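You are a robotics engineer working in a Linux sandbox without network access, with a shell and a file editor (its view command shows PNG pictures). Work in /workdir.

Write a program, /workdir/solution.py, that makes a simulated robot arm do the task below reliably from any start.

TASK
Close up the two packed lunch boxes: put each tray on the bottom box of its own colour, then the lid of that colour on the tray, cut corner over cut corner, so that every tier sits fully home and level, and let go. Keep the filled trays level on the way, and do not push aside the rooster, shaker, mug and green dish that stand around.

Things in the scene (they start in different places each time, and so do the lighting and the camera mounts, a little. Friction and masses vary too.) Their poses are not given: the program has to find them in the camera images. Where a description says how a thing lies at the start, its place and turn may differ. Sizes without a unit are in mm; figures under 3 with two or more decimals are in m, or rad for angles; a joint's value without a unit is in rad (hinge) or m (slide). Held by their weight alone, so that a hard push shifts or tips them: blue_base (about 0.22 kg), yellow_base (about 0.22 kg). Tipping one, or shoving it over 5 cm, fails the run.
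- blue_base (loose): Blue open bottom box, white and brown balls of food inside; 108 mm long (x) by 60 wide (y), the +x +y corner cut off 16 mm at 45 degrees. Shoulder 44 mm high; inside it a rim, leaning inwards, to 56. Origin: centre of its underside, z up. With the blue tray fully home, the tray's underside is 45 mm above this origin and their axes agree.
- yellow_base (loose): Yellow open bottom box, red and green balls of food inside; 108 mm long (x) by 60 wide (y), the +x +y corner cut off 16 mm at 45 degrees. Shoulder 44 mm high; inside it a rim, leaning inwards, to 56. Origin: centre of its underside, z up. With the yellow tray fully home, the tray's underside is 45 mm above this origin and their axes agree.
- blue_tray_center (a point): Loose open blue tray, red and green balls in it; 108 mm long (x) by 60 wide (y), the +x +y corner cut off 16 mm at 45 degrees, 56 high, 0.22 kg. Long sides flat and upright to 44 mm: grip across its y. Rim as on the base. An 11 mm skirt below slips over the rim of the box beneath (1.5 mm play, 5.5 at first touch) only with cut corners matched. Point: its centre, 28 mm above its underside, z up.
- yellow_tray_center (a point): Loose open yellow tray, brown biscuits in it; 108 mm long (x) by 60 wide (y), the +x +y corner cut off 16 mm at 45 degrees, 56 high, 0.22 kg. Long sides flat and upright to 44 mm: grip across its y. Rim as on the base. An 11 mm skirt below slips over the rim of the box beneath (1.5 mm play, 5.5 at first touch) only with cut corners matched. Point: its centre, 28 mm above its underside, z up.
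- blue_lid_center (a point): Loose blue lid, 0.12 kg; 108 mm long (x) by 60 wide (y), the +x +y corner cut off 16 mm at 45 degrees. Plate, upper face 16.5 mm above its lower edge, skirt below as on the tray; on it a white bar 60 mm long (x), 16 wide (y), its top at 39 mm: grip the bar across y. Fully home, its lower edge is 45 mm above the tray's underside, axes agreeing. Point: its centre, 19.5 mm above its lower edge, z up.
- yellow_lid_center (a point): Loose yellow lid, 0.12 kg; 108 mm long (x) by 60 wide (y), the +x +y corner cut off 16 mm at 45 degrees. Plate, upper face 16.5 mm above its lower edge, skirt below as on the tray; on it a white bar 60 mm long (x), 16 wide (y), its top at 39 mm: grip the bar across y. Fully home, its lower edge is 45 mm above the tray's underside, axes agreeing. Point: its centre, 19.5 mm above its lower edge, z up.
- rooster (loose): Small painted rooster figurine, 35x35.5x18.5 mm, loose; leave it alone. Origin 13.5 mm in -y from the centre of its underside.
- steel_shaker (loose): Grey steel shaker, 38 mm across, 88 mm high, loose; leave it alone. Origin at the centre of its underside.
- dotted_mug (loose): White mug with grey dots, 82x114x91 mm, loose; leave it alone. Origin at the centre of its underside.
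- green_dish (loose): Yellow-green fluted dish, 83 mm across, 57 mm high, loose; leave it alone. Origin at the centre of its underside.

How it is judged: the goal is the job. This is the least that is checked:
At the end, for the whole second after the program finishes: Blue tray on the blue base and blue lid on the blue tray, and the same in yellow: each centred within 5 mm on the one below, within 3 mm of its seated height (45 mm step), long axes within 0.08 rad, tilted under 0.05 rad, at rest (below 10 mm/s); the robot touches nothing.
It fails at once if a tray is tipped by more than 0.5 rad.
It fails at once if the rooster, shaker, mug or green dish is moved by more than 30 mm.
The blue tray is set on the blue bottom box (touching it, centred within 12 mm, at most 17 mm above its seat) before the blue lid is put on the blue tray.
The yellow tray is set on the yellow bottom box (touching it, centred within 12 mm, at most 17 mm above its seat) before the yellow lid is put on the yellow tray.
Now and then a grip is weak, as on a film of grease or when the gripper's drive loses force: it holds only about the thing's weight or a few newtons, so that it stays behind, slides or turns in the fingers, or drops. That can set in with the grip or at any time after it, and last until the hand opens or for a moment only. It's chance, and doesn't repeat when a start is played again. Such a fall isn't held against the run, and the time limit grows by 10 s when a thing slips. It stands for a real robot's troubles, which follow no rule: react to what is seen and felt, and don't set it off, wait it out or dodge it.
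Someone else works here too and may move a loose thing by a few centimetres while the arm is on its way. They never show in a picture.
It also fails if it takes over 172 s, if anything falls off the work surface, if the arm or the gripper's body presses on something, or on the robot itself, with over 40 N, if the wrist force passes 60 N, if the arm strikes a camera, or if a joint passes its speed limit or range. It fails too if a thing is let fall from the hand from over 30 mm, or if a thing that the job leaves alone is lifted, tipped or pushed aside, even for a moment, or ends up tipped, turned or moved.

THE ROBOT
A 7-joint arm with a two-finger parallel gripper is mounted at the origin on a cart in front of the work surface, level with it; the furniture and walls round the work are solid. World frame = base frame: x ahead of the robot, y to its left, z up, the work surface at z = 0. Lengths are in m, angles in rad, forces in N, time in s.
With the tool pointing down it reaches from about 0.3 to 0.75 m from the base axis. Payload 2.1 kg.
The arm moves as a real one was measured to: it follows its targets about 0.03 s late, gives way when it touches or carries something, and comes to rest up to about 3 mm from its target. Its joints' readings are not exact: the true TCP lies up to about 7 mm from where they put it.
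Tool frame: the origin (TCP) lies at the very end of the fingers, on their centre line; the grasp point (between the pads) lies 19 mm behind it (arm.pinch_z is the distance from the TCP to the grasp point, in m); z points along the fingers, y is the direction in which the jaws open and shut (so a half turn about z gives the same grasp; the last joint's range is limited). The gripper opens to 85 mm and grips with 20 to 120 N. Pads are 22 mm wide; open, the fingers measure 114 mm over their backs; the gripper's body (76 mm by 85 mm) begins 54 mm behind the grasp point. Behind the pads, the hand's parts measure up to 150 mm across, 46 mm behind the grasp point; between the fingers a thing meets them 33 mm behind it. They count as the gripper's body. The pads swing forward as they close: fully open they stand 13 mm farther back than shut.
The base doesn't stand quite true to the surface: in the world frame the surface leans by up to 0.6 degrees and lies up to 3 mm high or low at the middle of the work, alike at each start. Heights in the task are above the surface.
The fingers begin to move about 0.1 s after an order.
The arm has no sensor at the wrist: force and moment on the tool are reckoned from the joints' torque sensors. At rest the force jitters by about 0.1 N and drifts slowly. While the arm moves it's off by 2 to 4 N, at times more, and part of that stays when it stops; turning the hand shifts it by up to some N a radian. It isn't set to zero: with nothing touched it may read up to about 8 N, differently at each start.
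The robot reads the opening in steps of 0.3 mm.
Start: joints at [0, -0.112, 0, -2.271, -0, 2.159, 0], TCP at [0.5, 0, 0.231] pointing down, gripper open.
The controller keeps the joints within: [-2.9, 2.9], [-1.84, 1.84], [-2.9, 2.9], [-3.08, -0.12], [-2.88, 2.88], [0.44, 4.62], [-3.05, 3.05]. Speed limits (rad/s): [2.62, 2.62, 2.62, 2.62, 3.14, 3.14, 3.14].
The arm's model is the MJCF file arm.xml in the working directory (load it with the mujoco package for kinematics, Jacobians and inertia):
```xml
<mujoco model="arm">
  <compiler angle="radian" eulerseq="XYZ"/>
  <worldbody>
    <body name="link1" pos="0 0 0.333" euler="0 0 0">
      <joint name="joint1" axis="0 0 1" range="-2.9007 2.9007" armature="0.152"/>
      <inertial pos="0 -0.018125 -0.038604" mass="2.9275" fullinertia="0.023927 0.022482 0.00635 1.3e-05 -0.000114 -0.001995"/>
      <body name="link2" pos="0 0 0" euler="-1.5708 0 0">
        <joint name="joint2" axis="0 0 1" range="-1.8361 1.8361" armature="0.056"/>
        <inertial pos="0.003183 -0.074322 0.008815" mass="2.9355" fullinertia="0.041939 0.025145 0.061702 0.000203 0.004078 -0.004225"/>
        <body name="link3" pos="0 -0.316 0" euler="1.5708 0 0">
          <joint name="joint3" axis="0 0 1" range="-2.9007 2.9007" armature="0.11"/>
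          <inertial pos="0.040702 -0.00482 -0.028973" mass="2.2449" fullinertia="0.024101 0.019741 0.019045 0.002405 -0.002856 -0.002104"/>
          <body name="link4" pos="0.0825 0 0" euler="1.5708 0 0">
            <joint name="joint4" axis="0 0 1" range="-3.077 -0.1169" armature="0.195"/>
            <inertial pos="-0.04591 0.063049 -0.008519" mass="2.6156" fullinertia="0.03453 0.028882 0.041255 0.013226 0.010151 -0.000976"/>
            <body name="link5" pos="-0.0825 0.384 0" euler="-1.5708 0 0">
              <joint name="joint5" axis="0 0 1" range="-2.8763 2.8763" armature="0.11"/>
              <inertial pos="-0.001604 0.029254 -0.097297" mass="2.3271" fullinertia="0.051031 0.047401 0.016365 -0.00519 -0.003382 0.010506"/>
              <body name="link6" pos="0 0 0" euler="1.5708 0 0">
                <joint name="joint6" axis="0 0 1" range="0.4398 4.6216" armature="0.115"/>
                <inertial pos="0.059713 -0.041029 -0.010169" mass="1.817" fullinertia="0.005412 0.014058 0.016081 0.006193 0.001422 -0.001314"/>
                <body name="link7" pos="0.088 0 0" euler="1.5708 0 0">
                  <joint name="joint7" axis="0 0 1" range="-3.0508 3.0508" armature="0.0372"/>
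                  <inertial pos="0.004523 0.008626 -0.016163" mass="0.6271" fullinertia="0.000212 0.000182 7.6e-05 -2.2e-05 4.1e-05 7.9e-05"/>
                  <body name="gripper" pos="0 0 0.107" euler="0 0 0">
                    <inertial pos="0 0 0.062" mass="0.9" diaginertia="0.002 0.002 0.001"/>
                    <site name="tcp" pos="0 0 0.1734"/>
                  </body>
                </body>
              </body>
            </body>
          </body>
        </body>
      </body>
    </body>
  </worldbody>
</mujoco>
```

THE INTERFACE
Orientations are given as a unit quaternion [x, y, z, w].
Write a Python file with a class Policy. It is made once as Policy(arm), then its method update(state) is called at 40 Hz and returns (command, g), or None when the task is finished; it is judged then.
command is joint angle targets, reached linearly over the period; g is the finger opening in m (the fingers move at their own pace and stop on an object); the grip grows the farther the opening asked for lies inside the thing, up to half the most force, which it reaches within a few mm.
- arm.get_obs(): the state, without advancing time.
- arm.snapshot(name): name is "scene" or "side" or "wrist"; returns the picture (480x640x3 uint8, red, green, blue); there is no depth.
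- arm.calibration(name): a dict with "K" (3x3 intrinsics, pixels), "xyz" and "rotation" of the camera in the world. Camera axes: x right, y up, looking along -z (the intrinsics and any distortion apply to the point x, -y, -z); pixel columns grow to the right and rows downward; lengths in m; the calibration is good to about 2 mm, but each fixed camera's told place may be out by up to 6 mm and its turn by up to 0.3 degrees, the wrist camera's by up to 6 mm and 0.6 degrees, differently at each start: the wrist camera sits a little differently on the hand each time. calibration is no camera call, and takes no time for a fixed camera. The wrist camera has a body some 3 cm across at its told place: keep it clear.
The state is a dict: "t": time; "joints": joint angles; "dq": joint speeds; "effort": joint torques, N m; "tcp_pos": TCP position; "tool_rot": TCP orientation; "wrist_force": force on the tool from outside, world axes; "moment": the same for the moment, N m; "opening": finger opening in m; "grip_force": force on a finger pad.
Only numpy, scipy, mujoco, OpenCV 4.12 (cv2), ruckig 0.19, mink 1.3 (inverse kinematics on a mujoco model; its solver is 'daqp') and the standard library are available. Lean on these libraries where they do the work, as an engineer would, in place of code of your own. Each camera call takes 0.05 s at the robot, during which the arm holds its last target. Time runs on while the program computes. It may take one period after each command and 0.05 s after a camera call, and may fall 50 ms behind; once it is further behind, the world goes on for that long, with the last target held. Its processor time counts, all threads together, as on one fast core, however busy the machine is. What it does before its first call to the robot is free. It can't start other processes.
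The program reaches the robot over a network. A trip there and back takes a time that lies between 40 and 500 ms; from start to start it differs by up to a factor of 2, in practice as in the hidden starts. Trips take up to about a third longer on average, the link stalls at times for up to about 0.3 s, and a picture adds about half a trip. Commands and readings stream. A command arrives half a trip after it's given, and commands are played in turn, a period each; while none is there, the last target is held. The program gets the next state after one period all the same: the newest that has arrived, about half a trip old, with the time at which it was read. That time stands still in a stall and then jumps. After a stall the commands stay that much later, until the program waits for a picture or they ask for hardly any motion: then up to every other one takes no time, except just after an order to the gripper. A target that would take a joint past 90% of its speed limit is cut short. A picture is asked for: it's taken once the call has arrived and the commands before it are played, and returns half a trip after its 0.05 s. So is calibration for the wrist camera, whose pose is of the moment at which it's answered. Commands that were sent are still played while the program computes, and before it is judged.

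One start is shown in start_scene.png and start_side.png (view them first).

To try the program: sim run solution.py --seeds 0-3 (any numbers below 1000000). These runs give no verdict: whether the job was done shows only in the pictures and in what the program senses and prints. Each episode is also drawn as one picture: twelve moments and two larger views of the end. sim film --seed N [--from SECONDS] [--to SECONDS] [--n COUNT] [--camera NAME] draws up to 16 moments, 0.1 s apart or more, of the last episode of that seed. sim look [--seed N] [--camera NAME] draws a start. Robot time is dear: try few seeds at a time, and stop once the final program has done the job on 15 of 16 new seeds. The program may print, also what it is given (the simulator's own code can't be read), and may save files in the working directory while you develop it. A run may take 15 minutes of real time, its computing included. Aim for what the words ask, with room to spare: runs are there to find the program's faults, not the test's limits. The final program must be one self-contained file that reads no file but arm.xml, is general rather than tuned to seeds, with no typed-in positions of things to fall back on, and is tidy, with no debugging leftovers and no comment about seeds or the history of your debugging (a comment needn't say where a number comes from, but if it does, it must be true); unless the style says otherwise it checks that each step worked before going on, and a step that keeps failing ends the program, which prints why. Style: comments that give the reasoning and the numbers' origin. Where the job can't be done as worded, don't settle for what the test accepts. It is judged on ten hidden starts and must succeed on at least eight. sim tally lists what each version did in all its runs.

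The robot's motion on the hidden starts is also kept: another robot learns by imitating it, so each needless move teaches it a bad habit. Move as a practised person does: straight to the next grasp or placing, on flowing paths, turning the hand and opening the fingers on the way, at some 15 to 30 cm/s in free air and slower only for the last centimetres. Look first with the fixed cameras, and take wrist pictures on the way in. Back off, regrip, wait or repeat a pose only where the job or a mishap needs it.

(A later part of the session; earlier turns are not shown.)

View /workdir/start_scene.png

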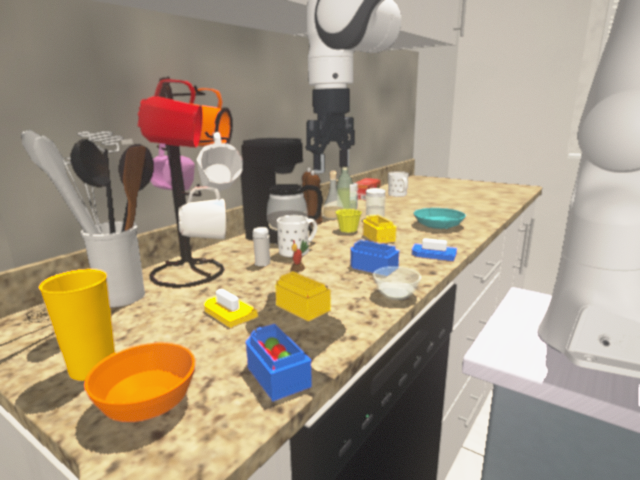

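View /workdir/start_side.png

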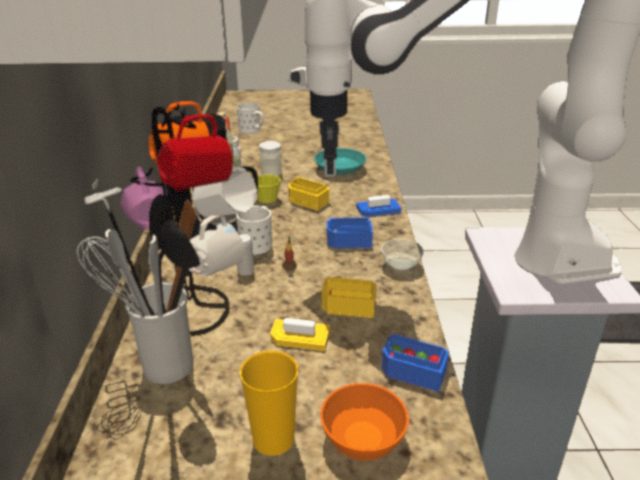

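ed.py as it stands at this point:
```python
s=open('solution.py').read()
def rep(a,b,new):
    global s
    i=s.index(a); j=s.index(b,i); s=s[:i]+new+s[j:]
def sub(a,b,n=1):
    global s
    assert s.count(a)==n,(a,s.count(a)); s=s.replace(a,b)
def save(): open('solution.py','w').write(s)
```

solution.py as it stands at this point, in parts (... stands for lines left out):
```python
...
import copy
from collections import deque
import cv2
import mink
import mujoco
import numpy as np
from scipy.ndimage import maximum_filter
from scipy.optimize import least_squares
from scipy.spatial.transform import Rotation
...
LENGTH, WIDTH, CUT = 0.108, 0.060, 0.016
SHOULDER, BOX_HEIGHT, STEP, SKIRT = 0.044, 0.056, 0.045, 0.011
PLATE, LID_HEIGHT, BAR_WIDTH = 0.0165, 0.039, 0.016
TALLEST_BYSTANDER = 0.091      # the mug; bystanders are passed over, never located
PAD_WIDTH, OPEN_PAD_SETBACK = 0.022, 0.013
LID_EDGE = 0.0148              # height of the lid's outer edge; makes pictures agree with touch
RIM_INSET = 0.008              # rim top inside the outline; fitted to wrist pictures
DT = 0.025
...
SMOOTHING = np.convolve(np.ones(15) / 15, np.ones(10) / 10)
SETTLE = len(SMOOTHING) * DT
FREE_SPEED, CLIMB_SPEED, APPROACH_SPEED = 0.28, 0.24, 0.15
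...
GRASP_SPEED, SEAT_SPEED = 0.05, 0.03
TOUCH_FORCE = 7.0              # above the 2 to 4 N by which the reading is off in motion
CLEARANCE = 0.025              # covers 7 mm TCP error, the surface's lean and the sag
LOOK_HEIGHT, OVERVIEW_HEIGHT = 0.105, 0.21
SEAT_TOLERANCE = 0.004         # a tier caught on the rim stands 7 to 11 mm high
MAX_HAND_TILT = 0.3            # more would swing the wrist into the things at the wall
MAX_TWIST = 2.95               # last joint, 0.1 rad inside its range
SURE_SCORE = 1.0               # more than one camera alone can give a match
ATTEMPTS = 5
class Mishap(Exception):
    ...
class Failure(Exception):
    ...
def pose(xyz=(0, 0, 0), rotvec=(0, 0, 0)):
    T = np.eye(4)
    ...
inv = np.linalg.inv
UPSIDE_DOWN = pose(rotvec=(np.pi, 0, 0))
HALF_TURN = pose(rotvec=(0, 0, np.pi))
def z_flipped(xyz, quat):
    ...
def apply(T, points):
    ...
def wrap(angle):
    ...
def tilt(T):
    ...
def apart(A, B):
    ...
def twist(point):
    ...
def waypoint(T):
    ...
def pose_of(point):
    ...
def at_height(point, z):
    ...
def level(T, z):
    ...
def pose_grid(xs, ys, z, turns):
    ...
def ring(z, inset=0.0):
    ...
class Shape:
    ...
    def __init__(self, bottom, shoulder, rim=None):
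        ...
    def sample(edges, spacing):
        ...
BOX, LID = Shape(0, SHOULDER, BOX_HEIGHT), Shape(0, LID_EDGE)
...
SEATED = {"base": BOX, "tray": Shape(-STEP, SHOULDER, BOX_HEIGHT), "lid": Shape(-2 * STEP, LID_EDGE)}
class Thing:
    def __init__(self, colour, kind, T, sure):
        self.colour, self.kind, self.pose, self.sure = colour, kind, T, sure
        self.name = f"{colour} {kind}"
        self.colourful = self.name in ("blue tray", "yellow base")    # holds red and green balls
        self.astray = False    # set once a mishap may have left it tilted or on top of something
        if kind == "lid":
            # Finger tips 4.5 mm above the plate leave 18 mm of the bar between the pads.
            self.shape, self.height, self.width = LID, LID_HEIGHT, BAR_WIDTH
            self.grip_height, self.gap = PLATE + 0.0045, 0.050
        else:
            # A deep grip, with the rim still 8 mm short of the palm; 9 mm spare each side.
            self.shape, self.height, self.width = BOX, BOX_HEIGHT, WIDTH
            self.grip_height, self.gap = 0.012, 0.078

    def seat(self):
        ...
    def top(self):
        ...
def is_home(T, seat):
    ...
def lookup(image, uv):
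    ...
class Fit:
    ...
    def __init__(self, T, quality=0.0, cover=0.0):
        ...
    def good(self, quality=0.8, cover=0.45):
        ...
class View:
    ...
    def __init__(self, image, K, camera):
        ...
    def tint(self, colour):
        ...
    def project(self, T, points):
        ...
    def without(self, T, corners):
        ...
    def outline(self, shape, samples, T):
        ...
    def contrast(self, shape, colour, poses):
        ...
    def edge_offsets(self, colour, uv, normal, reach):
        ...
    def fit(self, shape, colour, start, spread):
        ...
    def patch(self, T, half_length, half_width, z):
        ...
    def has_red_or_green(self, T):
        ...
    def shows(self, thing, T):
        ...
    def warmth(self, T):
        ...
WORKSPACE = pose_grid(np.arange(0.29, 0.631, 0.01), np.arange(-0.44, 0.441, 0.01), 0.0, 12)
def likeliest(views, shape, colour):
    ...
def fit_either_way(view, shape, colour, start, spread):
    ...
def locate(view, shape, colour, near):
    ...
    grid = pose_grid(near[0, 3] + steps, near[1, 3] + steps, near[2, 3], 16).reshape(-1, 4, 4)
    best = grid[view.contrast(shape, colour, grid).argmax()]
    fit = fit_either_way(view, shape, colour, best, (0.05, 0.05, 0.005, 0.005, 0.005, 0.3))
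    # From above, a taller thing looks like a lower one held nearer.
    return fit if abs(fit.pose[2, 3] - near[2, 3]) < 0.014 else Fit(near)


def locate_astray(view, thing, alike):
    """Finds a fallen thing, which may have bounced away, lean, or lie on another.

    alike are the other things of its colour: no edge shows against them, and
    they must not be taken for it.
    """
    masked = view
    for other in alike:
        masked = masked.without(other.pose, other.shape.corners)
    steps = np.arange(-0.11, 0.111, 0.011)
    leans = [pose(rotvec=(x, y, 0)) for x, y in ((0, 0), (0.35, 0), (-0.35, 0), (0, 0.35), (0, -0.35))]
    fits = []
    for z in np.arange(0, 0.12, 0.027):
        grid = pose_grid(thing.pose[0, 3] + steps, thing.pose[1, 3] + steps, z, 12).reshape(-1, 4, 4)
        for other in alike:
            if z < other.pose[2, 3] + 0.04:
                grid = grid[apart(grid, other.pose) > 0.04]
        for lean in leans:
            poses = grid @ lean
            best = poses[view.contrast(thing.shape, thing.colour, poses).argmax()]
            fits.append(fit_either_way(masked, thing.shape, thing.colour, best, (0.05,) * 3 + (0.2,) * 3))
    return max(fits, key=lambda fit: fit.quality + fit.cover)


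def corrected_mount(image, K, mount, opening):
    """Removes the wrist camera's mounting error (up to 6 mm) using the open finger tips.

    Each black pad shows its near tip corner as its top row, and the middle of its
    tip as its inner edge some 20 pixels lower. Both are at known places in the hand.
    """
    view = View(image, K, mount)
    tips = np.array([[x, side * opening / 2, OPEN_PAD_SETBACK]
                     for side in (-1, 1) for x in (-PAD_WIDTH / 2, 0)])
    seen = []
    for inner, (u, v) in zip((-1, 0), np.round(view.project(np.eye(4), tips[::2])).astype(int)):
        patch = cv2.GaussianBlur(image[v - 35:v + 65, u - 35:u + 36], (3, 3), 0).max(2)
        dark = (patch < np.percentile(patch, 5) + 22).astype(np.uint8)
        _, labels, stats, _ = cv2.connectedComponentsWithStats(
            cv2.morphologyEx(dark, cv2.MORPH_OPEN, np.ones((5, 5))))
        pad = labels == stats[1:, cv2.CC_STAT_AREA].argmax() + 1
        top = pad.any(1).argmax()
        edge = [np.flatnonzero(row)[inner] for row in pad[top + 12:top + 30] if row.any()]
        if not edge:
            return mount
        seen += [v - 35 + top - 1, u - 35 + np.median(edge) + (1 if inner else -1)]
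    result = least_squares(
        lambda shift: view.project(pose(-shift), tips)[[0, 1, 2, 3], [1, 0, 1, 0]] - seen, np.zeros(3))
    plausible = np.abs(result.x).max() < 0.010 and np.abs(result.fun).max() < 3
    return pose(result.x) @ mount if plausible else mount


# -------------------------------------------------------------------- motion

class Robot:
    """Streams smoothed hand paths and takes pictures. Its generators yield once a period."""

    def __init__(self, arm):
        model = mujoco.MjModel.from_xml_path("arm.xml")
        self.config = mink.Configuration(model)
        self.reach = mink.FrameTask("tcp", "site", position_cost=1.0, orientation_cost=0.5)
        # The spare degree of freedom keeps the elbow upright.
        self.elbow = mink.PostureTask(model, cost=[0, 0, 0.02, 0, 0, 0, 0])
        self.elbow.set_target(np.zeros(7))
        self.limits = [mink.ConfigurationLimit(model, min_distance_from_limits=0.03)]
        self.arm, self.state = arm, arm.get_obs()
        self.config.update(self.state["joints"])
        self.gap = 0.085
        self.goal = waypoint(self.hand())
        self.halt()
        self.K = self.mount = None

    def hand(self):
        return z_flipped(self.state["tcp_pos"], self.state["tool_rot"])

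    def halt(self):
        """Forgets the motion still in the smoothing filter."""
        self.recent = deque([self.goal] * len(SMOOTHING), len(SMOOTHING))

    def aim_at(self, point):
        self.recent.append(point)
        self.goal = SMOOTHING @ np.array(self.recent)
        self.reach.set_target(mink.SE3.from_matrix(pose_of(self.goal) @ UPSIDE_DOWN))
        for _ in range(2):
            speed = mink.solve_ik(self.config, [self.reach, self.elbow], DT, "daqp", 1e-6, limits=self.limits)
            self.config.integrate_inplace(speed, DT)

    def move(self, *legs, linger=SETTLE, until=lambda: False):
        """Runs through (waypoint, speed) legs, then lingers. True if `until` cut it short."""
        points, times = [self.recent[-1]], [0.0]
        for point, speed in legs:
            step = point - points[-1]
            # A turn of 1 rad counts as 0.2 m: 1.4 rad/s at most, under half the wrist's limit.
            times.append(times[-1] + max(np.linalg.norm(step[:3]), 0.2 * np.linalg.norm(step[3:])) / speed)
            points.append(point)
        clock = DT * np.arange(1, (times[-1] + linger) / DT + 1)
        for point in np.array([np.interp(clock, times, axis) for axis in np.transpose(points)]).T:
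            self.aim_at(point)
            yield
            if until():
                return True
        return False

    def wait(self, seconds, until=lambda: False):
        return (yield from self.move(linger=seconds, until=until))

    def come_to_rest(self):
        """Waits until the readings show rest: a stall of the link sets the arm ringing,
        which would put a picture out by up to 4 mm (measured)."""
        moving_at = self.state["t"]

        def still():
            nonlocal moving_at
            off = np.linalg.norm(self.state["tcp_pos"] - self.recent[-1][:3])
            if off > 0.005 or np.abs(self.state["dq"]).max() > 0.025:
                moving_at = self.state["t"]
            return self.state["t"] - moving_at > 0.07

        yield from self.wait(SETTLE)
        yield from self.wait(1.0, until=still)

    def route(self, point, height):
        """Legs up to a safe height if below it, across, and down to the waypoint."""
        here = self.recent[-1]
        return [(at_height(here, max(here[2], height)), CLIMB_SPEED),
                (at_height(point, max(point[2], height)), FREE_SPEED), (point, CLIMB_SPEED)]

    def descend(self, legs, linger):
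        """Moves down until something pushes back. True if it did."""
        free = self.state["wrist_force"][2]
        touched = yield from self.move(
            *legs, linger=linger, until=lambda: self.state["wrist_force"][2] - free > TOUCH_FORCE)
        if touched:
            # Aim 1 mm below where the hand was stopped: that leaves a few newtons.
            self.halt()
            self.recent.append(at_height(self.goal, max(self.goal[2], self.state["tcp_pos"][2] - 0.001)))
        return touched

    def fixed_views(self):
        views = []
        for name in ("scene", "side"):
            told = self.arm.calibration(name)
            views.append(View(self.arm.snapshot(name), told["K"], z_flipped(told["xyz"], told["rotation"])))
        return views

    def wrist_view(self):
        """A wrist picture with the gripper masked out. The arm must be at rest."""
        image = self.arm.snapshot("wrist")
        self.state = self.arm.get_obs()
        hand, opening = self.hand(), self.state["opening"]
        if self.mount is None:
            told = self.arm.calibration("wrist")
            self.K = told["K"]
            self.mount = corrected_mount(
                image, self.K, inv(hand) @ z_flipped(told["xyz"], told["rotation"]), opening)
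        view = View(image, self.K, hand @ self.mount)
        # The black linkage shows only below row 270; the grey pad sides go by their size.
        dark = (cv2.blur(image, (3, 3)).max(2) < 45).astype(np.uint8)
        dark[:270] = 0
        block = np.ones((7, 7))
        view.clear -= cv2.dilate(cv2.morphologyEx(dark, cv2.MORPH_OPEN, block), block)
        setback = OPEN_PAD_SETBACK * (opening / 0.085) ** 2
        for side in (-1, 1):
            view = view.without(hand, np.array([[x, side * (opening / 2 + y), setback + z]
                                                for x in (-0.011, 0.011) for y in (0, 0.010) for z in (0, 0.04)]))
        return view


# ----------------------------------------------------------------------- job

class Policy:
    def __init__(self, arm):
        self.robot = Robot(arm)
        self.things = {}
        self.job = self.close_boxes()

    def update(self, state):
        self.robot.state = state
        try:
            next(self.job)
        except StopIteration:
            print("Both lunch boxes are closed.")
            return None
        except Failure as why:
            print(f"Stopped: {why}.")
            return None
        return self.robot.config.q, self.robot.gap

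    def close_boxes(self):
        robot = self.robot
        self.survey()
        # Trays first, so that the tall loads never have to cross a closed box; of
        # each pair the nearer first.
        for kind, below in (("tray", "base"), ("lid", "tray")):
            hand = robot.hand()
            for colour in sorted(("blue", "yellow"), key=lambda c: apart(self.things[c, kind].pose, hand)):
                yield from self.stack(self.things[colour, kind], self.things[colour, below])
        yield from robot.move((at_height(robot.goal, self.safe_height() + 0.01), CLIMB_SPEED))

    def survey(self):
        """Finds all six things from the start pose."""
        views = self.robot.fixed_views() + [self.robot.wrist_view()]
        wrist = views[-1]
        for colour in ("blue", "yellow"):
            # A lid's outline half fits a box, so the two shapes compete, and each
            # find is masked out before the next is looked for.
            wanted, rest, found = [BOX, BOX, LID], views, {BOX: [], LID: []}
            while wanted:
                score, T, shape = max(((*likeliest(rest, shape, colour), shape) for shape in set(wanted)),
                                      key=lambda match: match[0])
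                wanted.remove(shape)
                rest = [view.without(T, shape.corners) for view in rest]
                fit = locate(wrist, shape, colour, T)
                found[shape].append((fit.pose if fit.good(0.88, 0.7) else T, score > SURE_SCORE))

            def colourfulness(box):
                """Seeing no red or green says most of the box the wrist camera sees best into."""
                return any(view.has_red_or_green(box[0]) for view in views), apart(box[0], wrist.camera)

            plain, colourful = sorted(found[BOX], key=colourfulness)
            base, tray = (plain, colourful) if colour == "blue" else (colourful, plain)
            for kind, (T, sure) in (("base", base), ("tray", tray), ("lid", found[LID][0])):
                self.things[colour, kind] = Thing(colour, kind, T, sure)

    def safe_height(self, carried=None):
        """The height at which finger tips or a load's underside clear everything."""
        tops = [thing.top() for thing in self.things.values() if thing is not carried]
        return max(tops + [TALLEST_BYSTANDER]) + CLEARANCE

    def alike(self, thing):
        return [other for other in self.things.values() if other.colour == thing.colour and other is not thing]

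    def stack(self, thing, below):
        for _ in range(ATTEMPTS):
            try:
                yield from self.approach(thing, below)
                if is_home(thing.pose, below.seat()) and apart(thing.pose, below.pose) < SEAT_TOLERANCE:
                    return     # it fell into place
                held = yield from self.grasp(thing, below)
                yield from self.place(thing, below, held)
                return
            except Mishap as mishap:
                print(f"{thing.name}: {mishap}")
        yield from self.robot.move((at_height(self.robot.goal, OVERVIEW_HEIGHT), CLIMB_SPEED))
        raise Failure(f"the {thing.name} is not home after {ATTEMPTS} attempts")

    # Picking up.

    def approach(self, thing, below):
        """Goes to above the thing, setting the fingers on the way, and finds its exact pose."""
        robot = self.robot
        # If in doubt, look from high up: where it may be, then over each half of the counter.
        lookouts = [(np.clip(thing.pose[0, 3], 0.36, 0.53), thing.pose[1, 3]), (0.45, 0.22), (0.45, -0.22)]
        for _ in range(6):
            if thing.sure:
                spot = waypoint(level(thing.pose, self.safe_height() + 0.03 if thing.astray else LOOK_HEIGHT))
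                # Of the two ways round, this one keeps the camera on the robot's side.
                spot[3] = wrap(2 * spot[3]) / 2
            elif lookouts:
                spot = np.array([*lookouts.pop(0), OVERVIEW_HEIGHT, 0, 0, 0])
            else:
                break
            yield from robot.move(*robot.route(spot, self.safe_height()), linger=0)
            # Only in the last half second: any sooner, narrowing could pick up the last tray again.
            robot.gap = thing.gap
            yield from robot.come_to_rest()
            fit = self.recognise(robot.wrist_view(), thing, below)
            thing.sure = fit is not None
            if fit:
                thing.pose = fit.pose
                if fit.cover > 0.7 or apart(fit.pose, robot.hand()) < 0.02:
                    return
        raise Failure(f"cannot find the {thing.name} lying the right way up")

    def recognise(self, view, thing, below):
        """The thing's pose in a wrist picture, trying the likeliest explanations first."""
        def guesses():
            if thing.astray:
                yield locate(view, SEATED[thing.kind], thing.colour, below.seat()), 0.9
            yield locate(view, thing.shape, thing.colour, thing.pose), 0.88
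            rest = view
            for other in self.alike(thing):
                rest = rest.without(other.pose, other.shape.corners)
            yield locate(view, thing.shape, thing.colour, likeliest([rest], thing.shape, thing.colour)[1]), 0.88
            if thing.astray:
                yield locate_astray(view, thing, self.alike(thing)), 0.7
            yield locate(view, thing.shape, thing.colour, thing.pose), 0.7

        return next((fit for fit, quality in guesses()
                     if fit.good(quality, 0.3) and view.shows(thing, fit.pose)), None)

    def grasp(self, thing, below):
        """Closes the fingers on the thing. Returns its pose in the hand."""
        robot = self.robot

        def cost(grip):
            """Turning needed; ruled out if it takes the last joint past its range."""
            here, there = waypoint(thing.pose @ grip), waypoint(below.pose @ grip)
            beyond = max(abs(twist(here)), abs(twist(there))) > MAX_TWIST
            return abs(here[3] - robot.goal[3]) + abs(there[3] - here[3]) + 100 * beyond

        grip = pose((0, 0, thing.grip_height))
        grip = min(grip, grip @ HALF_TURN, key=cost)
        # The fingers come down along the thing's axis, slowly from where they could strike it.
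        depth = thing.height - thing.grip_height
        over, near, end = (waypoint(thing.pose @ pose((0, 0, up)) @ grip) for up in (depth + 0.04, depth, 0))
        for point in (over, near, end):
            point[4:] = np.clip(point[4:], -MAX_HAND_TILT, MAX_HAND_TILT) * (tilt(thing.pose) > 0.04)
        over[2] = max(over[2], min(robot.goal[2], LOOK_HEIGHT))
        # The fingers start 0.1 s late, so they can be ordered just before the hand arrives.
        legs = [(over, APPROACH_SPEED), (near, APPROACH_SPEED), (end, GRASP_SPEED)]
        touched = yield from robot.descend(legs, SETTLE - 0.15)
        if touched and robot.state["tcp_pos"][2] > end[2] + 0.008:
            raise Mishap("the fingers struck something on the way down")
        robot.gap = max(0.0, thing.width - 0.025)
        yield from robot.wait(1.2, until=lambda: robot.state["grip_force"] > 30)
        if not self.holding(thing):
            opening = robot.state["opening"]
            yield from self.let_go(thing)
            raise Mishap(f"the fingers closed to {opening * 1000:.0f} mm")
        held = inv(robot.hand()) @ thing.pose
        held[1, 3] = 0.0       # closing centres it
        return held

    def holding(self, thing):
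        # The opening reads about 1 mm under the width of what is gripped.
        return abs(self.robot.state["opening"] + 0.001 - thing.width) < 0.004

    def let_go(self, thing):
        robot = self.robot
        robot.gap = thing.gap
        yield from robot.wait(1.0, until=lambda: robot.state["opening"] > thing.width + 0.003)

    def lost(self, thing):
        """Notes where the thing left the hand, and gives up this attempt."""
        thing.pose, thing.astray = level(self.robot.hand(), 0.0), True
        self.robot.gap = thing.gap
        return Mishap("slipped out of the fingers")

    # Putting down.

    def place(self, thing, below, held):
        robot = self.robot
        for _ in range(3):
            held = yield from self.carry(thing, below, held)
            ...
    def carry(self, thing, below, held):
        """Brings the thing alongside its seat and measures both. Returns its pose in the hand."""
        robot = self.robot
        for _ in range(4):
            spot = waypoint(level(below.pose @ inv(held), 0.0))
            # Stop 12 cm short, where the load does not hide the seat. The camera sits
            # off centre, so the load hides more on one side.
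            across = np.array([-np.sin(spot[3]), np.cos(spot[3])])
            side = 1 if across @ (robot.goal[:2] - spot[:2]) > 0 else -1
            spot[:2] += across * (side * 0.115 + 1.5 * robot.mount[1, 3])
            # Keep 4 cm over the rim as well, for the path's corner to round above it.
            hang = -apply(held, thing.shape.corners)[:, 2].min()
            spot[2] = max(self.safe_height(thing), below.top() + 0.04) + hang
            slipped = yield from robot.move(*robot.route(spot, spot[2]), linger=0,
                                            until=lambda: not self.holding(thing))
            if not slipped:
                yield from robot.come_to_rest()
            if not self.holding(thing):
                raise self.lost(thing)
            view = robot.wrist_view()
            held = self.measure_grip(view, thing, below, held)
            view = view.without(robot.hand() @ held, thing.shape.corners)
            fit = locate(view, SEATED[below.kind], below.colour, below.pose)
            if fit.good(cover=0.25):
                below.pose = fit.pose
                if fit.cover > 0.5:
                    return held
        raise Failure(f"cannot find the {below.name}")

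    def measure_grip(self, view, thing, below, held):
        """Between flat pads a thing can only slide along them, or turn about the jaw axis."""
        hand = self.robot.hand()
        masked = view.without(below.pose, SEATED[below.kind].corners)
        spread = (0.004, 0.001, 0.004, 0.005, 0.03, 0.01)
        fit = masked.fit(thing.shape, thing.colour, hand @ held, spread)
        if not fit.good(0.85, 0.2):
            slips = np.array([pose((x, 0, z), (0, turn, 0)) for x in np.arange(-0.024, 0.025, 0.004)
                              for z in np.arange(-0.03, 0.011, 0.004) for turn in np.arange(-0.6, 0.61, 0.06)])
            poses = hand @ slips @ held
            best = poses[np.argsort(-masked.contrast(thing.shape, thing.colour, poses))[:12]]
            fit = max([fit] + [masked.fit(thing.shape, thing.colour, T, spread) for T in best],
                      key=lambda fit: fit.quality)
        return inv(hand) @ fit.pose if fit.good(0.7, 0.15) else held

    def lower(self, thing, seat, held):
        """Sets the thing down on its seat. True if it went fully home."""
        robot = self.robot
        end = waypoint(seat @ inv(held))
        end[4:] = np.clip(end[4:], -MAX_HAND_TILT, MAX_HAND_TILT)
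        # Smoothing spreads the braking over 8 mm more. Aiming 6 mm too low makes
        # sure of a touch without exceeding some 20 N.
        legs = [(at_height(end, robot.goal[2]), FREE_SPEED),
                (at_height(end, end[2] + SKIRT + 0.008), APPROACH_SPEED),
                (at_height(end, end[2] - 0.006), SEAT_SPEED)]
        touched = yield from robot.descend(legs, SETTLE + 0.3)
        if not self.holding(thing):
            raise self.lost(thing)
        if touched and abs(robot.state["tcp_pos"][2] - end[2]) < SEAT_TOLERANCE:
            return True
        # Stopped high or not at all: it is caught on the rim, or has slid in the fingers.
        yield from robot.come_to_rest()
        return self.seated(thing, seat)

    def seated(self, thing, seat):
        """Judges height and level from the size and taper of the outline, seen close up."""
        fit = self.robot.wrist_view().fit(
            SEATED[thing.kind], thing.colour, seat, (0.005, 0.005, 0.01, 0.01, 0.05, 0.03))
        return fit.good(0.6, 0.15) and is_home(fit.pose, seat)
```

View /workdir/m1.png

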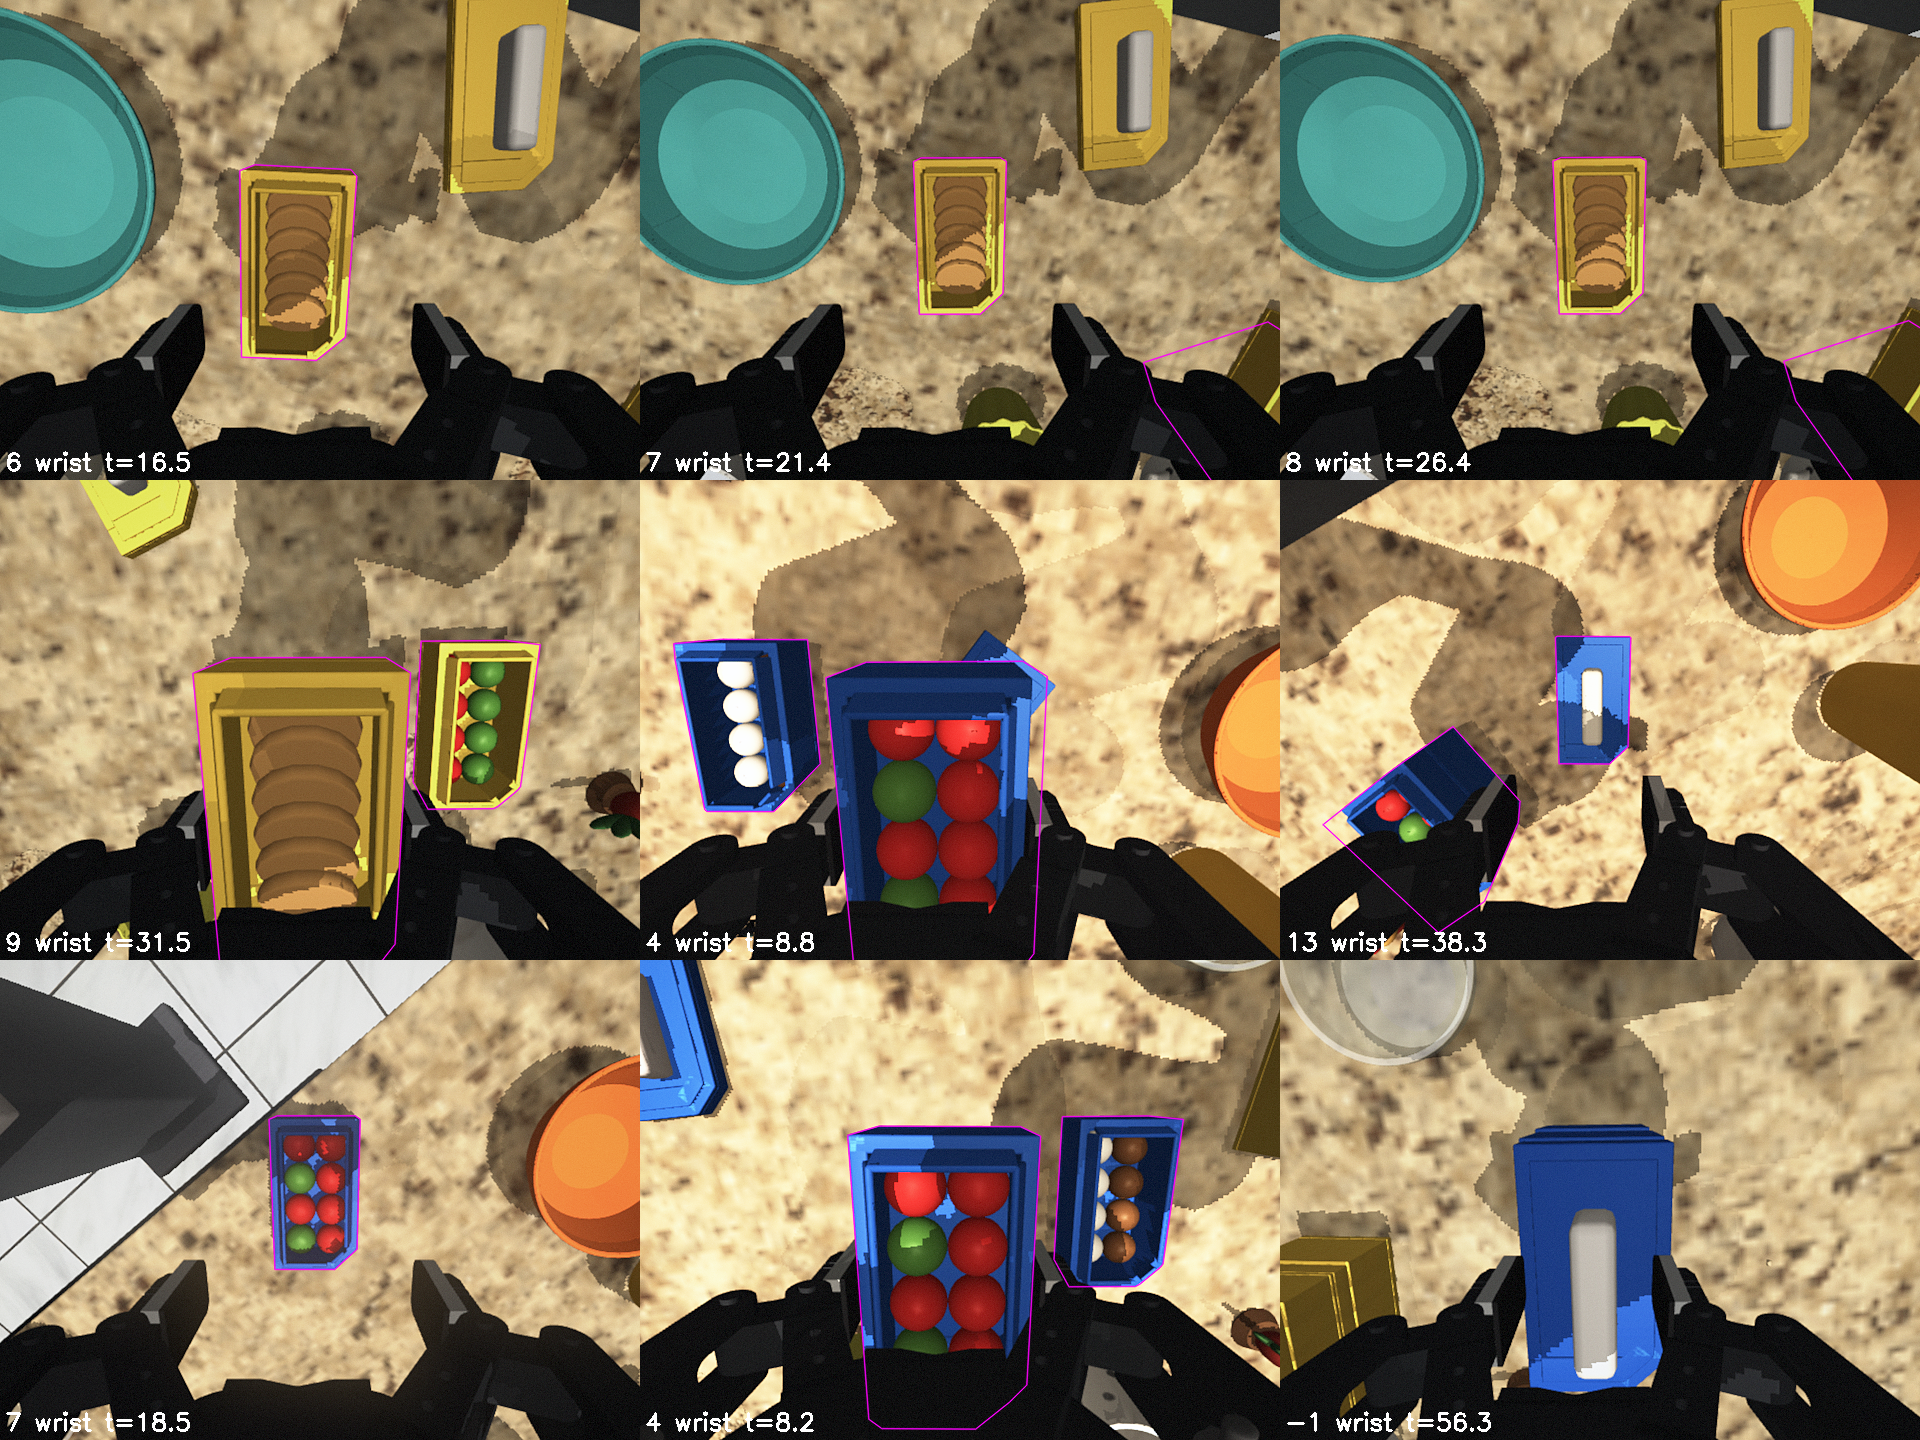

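```bash
cd /workdir; python - <<'E'
from ed import *
sub('''    def stack(self, thing, below):''','''    def alone(self, view, thing):
        """The view without the other things of this colour, against which no edge shows."""
        for other in self.alike(thing):
            view = view.without(other.pose, other.shape.corners)
        return view

    def stack(self, thing, below):''')
sub('''def locate_astray(view, thing, alike):
    """Finds a fallen thing, which may have bounced away, lean, or lie on another.

    alike are the other things of its colour: no edge shows against them, and
    they must not be taken for it.
    """
    masked = view
    for other in alike:
        masked = masked.without(other.pose, other.shape.corners)
''','''def locate_astray(view, masked, thing, alike):
    """Finds a fallen thing, which may have bounced away, lean, or lie on another.

    alike are the other things of its colour; masked is the view without them.
    """
''')
rep("        def guesses():","        return next((fit",'''        shape, colour, masked = thing.shape, thing.colour, self.alone(view, thing)

        def guesses():
            if thing.astray:
                yield locate(view, SEATED[thing.kind], colour, below.seat()), 0.9
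            yield locate(masked, shape, colour, thing.pose), 0.88
            yield locate(masked, shape, colour, likeliest([masked], shape, colour)[1]), 0.88
            if thing.astray:
                yield locate_astray(view, masked, thing, self.alike(thing)), 0.7
            yield locate(view, shape, colour, thing.pose), 0.7

''')
sub('''                spot = waypoint(level(thing.pose, self.safe_height() + 0.03 if thing.astray else LOOK_HEIGHT))
''','''                # A fallen thing may lie on top of any of its neighbours.
                piles = [other.top() + thing.height + CLEARANCE for other in self.things.values()
                         if thing.astray and other is not thing and apart(other.pose, thing.pose) < LENGTH]
                spot = waypoint(level(thing.pose, max(piles + [LOOK_HEIGHT])))
''')
sub('''        robot.gap = max(0.0, thing.width - 0.025)
''','''        robot.gap = thing.squeeze
''')
sub("self.grip_height, self.gap = PLATE + 0.0045, 0.050","self.grip_height, self.gap, self.squeeze = PLATE + 0.0045, 0.050, 0.0")
sub("""9 mm spare each side.
""","""9 mm spare each side.
            # Squeezing to less than the rim's 44 mm still catches a tray that slides down.
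""")
sub("self.grip_height, self.gap = 0.012, 0.078","self.grip_height, self.gap, self.squeeze = 0.012, 0.078, 0.038")
sub('''        if not self.holding(thing):
            opening = robot.state["opening"]
''','''        # The opening reads about 1 mm under the width of what is gripped.
        opening = robot.state["opening"]
        if abs(opening + 0.001 - thing.width) > 0.004:
''')
rep("    def holding(self","    def let_go","")
rep("    def lost(self","    # Putting down",'''    def check_not_lost(self, thing, left_at):
        """Only fingers that have closed on nothing are opened: a thing may hang by an edge."""
        if self.robot.state["opening"] < thing.squeeze + 0.003:
            thing.pose, thing.astray = level(left_at, 0.0), True
            self.robot.gap = thing.gap
            raise Mishap("slipped out of the fingers")

''')
rep("            slipped = yield","            view = robot.wrist_view()",'''            opening = robot.state["opening"]
            slipped = yield from robot.move(*robot.route(spot, spot[2]), linger=0,
                                            until=lambda: robot.state["opening"] < opening - 0.003)
            left_at = robot.hand()
            if slipped:
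                robot.brake()
                yield from robot.wait(0.4, until=lambda: robot.state["opening"] < thing.squeeze + 0.003)
                self.check_not_lost(thing, left_at)
            yield from robot.come_to_rest()
            self.check_not_lost(thing, robot.hand())
''')
sub("self.measure_grip(view, thing, below, held)","self.measure_grip(view, thing, held)")
sub('''    def measure_grip(self, view, thing, below, held):''','''    def measure_grip(self, view, thing, held):''')
sub('''        hand = self.robot.hand()
        masked = view.without(below.pose, SEATED[below.kind].corners)
''','''        hand, masked = self.robot.hand(), self.alone(view, thing)
''')
sub('''        touched = yield from robot.descend(legs, SETTLE + 0.3)
        if not self.holding(thing):
            raise self.lost(thing)
''','''        opening = robot.state["opening"]

        def slipped():
            return robot.state["opening"] < opening - 0.003

        touched = yield from robot.descend(legs, SETTLE + 0.3, until=slipped)
        if slipped():
            # Rise rather than come down on whatever has fallen.
            left_at = robot.hand()
            robot.halt()
            yield from robot.move((at_height(robot.goal, start[2]), CLIMB_SPEED), linger=0.3)
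            self.check_not_lost(thing, left_at)
            return False
''')
sub('''        end = waypoint(seat @ inv(held))
''','''        start, end = robot.goal, waypoint(seat @ inv(held))
''')
sub("legs = [(at_height(end, robot.goal[2]), FREE_SPEED),","legs = [(at_height(end, start[2]), FREE_SPEED),")
rep("    def descend(self","    def fixed_views",'''    def descend(self, legs, linger, until=lambda: False):
        """Moves down until something pushes back. True if it did."""
        free = self.state["wrist_force"][2]

        def touched():
            return self.state["wrist_force"][2] - free > TOUCH_FORCE

        yield from self.move(*legs, linger=linger, until=lambda: touched() or until())
        if touched():
            # Aim 1 mm below where the hand was stopped: that leaves a few newtons.
            self.halt()
            self.recent.append(at_height(self.goal, max(self.goal[2], self.state["tcp_pos"][2] - 0.001)))
        return touched()

''')
sub('''    def aim_at(self''','''    def brake(self):
        """Stops smoothly at the present target instead of at the end of the smoothing."""
        self.recent.append(self.goal)

    def aim_at(self''')
sub('''        fit = self.robot.wrist_view().fit(
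            SEATED[thing.kind], thing.colour, seat, (0.005, 0.005, 0.01, 0.01, 0.05, 0.03))
''','''        view = self.robot.wrist_view()
        if thing.kind == "tray":
            view = view.without(self.things[thing.colour, "lid"].pose, LID.corners)
        fit = view.fit(SEATED[thing.kind], thing.colour, seat, (0.005, 0.005, 0.01, 0.01, 0.05, 0.03))
''')
save()
w=open('wrap.py').read().replace("_f(a[4])","_f(a[3])"); open('wrap.py','w').write(w)
E
cat > inject.py <<'E'

# ---- development only: open the fingers for a moment, to rehearse falls ----
_P2 = Policy
class Policy(_P2):
    def __init__(s, arm):
        s._when, s._open, s._done = None, 0, set()
        super().__init__(arm)
    def carry(s, thing, below, held):
        if thing.name not in s._done:
            s._done.add(thing.name); s._plan = PLAN[len(s._done) - 1]; s._thing = thing
            if s._plan[0] == 'carry': s._when = s._plan[1]
        return (yield from super().carry(thing, below, held))
    def lower(s, thing, seat, held):
        if s._plan[0] == 'lower': s._when = s._plan[1]; s._plan = ('none',)
        return (yield from super().lower(thing, seat, held))
    def update(s, st):
        r = super().update(st)
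        if s._when is not None:
            s._when -= DT
            if s._when <= 0: s._when, s._open = None, 10; print('INJECT', s._thing.name, (s.robot.goal[:3]*1000).round())
        if r and s._open:
            s._open -= 1; return r[0], s._thing.width + 0.003
        return r
E
(cat solution.py wrap.py inject.py; echo "PLAN=[('lower',1.05),('carry',1.1),('lower',0.95),('carry',1.3)]") > drop.py; sim run drop.py --seeds 7 | cut -c1-200
```

```text
seed 7: ran (27.62 s, 2.22 s of it while the program computed)
  peaks (forces smoothed over 0.04 s; joint_speed as a share of its limit): {'wrist_N': 15.12, 'joint_speed': 0.27}
  printed:
    data/r1799217224540278902.pkl
    [0.7]     corrected_mount [-0.0025  0.0022 -0.0025]
    [4.1]     locate blue [ 395.6 -304.3    0.8   -7.1   -0.4   -0.2] q 1.00 0.99 moved 7
    [8.3]     measure_grip [ -0.1  -0.4 -12.6   0.4  -1.6  -0.2] was [  0.1   0.  -12.8   0.2  -0.3  -0.1] q 1.00 0.46
    [8.3]     locate blue [ 494.9 -127.6    1.   -18.1   -0.5    0. ] q 1.00 0.90 moved 2
    [9.4] INJECT blue tray [ 495. -127.   79.]
    [9.9]     descend True meas-end [-0.7 -0.4 13.8] [-3.1  8.7 29.6]
    [10.8]     seated True [-0.1 -0.4 -0.6 -0.3 -0.7  0.6] q 1.00 0.51
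    [11.4]     seated True [ 0.1 -0.4 -0.2 -0.2 -0.8  0.5] q 1.00 0.74
    [13.7]     locate yellow [ 552.6 -329.5    2.9  -28.7   -0.1    0.1] q 0.99 0.99 moved 3
    [16.8] INJECT yellow tray [ 548. -248.  140.]
    [17.6] yellow tray: slipped out of the fingers
    [18.9]     locate yellow [516.5  92.4  46.3  28.5  -0.   -0. ] q 0.11 0.05 moved 44
    [18.9]     locate yellow [ 486.6 -203.     0.  -157.1    0.     0. ] q 0.00 0.00 moved 79
    [18.9]     locate yellow [ 546.6 -308.3   11.6 -295.2    0.7    0.4] q 0.85 0.85 moved 4
    [18.9]     locate_astray [ 541.9 -292.7   18.2 -300.9   -8.8  -59.2] q 0.88 0.88
    [18.9]     locate yellow [ 486.6 -203.     0.  -157.1    0.     0. ] q 0.00 0.00 moved 79
    [20.4]     locate yellow [ 500.1   86.1   47.6 -115.8    0.     0. ] q 0.16 0.09 moved 49
    [20.4]     locate yellow [ 486.6 -203.     0.  -157.1    0.     0. ] q 0.00 0.00 moved 79
    [20.4]     locate yellow [ 546.6 -307.6   12.5 -295.3    0.7    0.3] q 0.87 0.83 moved 4
    [20.4]     locate_astray [ 542.3 -286.5   25.6   17.7    1.4   69.8] q 0.86 0.85
    [20.4]     locate yellow [ 486.6 -203.     0.  -157.1    0.     0. ] q 0.00 0.00 moved 79
    [23.2]     locate yellow [507.  135.1  46.3  23.9  -0.3  -0.1] q 0.00 0.00 moved 0
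    [23.2]     locate yellow [ 486.6 -203.     0.  -157.1    0.     0. ] q 0.00 0.00 moved 79
    [23.2]     locate yellow [ 623.3  523.8   -0.7 -239.8    0.     0. ] q 0.53 0.16 moved 90
    [23.2]     locate_astray [ 432.6 -257.     0.  -157.1    0.     0. ] q 0.00 0.00
    [23.2]     locate yellow [ 486.6 -203.     0.  -157.1    0.     0. ] q 0.00 0.00 moved 79
    [25.9]     locate yellow [ 451.    79.1   46.3 -157.1    0.     0. ] q 0.00 0.00 moved 79
    [25.9]     locate yellow [ 486.6 -203.     0.  -157.1    0.     0. ] q 0.00 0.00 moved 79
    [25.9]     locate yellow [ 550.  -310.     0.    26.2    0.     0. ] q 0.00 0.00 moved 0
    [25.9]     locate_astray [ 477.4 -236.2  132.7 -145.9   -4.3    7.8] q 0.29 0.25
    [25.9]     locate yellow [ 486.6 -203.     0.  -157.1    0.     0. ] q 0.00 0.00 moved 79
    [25.9] Stopped: cannot find the yellow tray lying the right way up.
seed 7 drawn, picture: /workdir/pics/film_31_7.png
1 run
```

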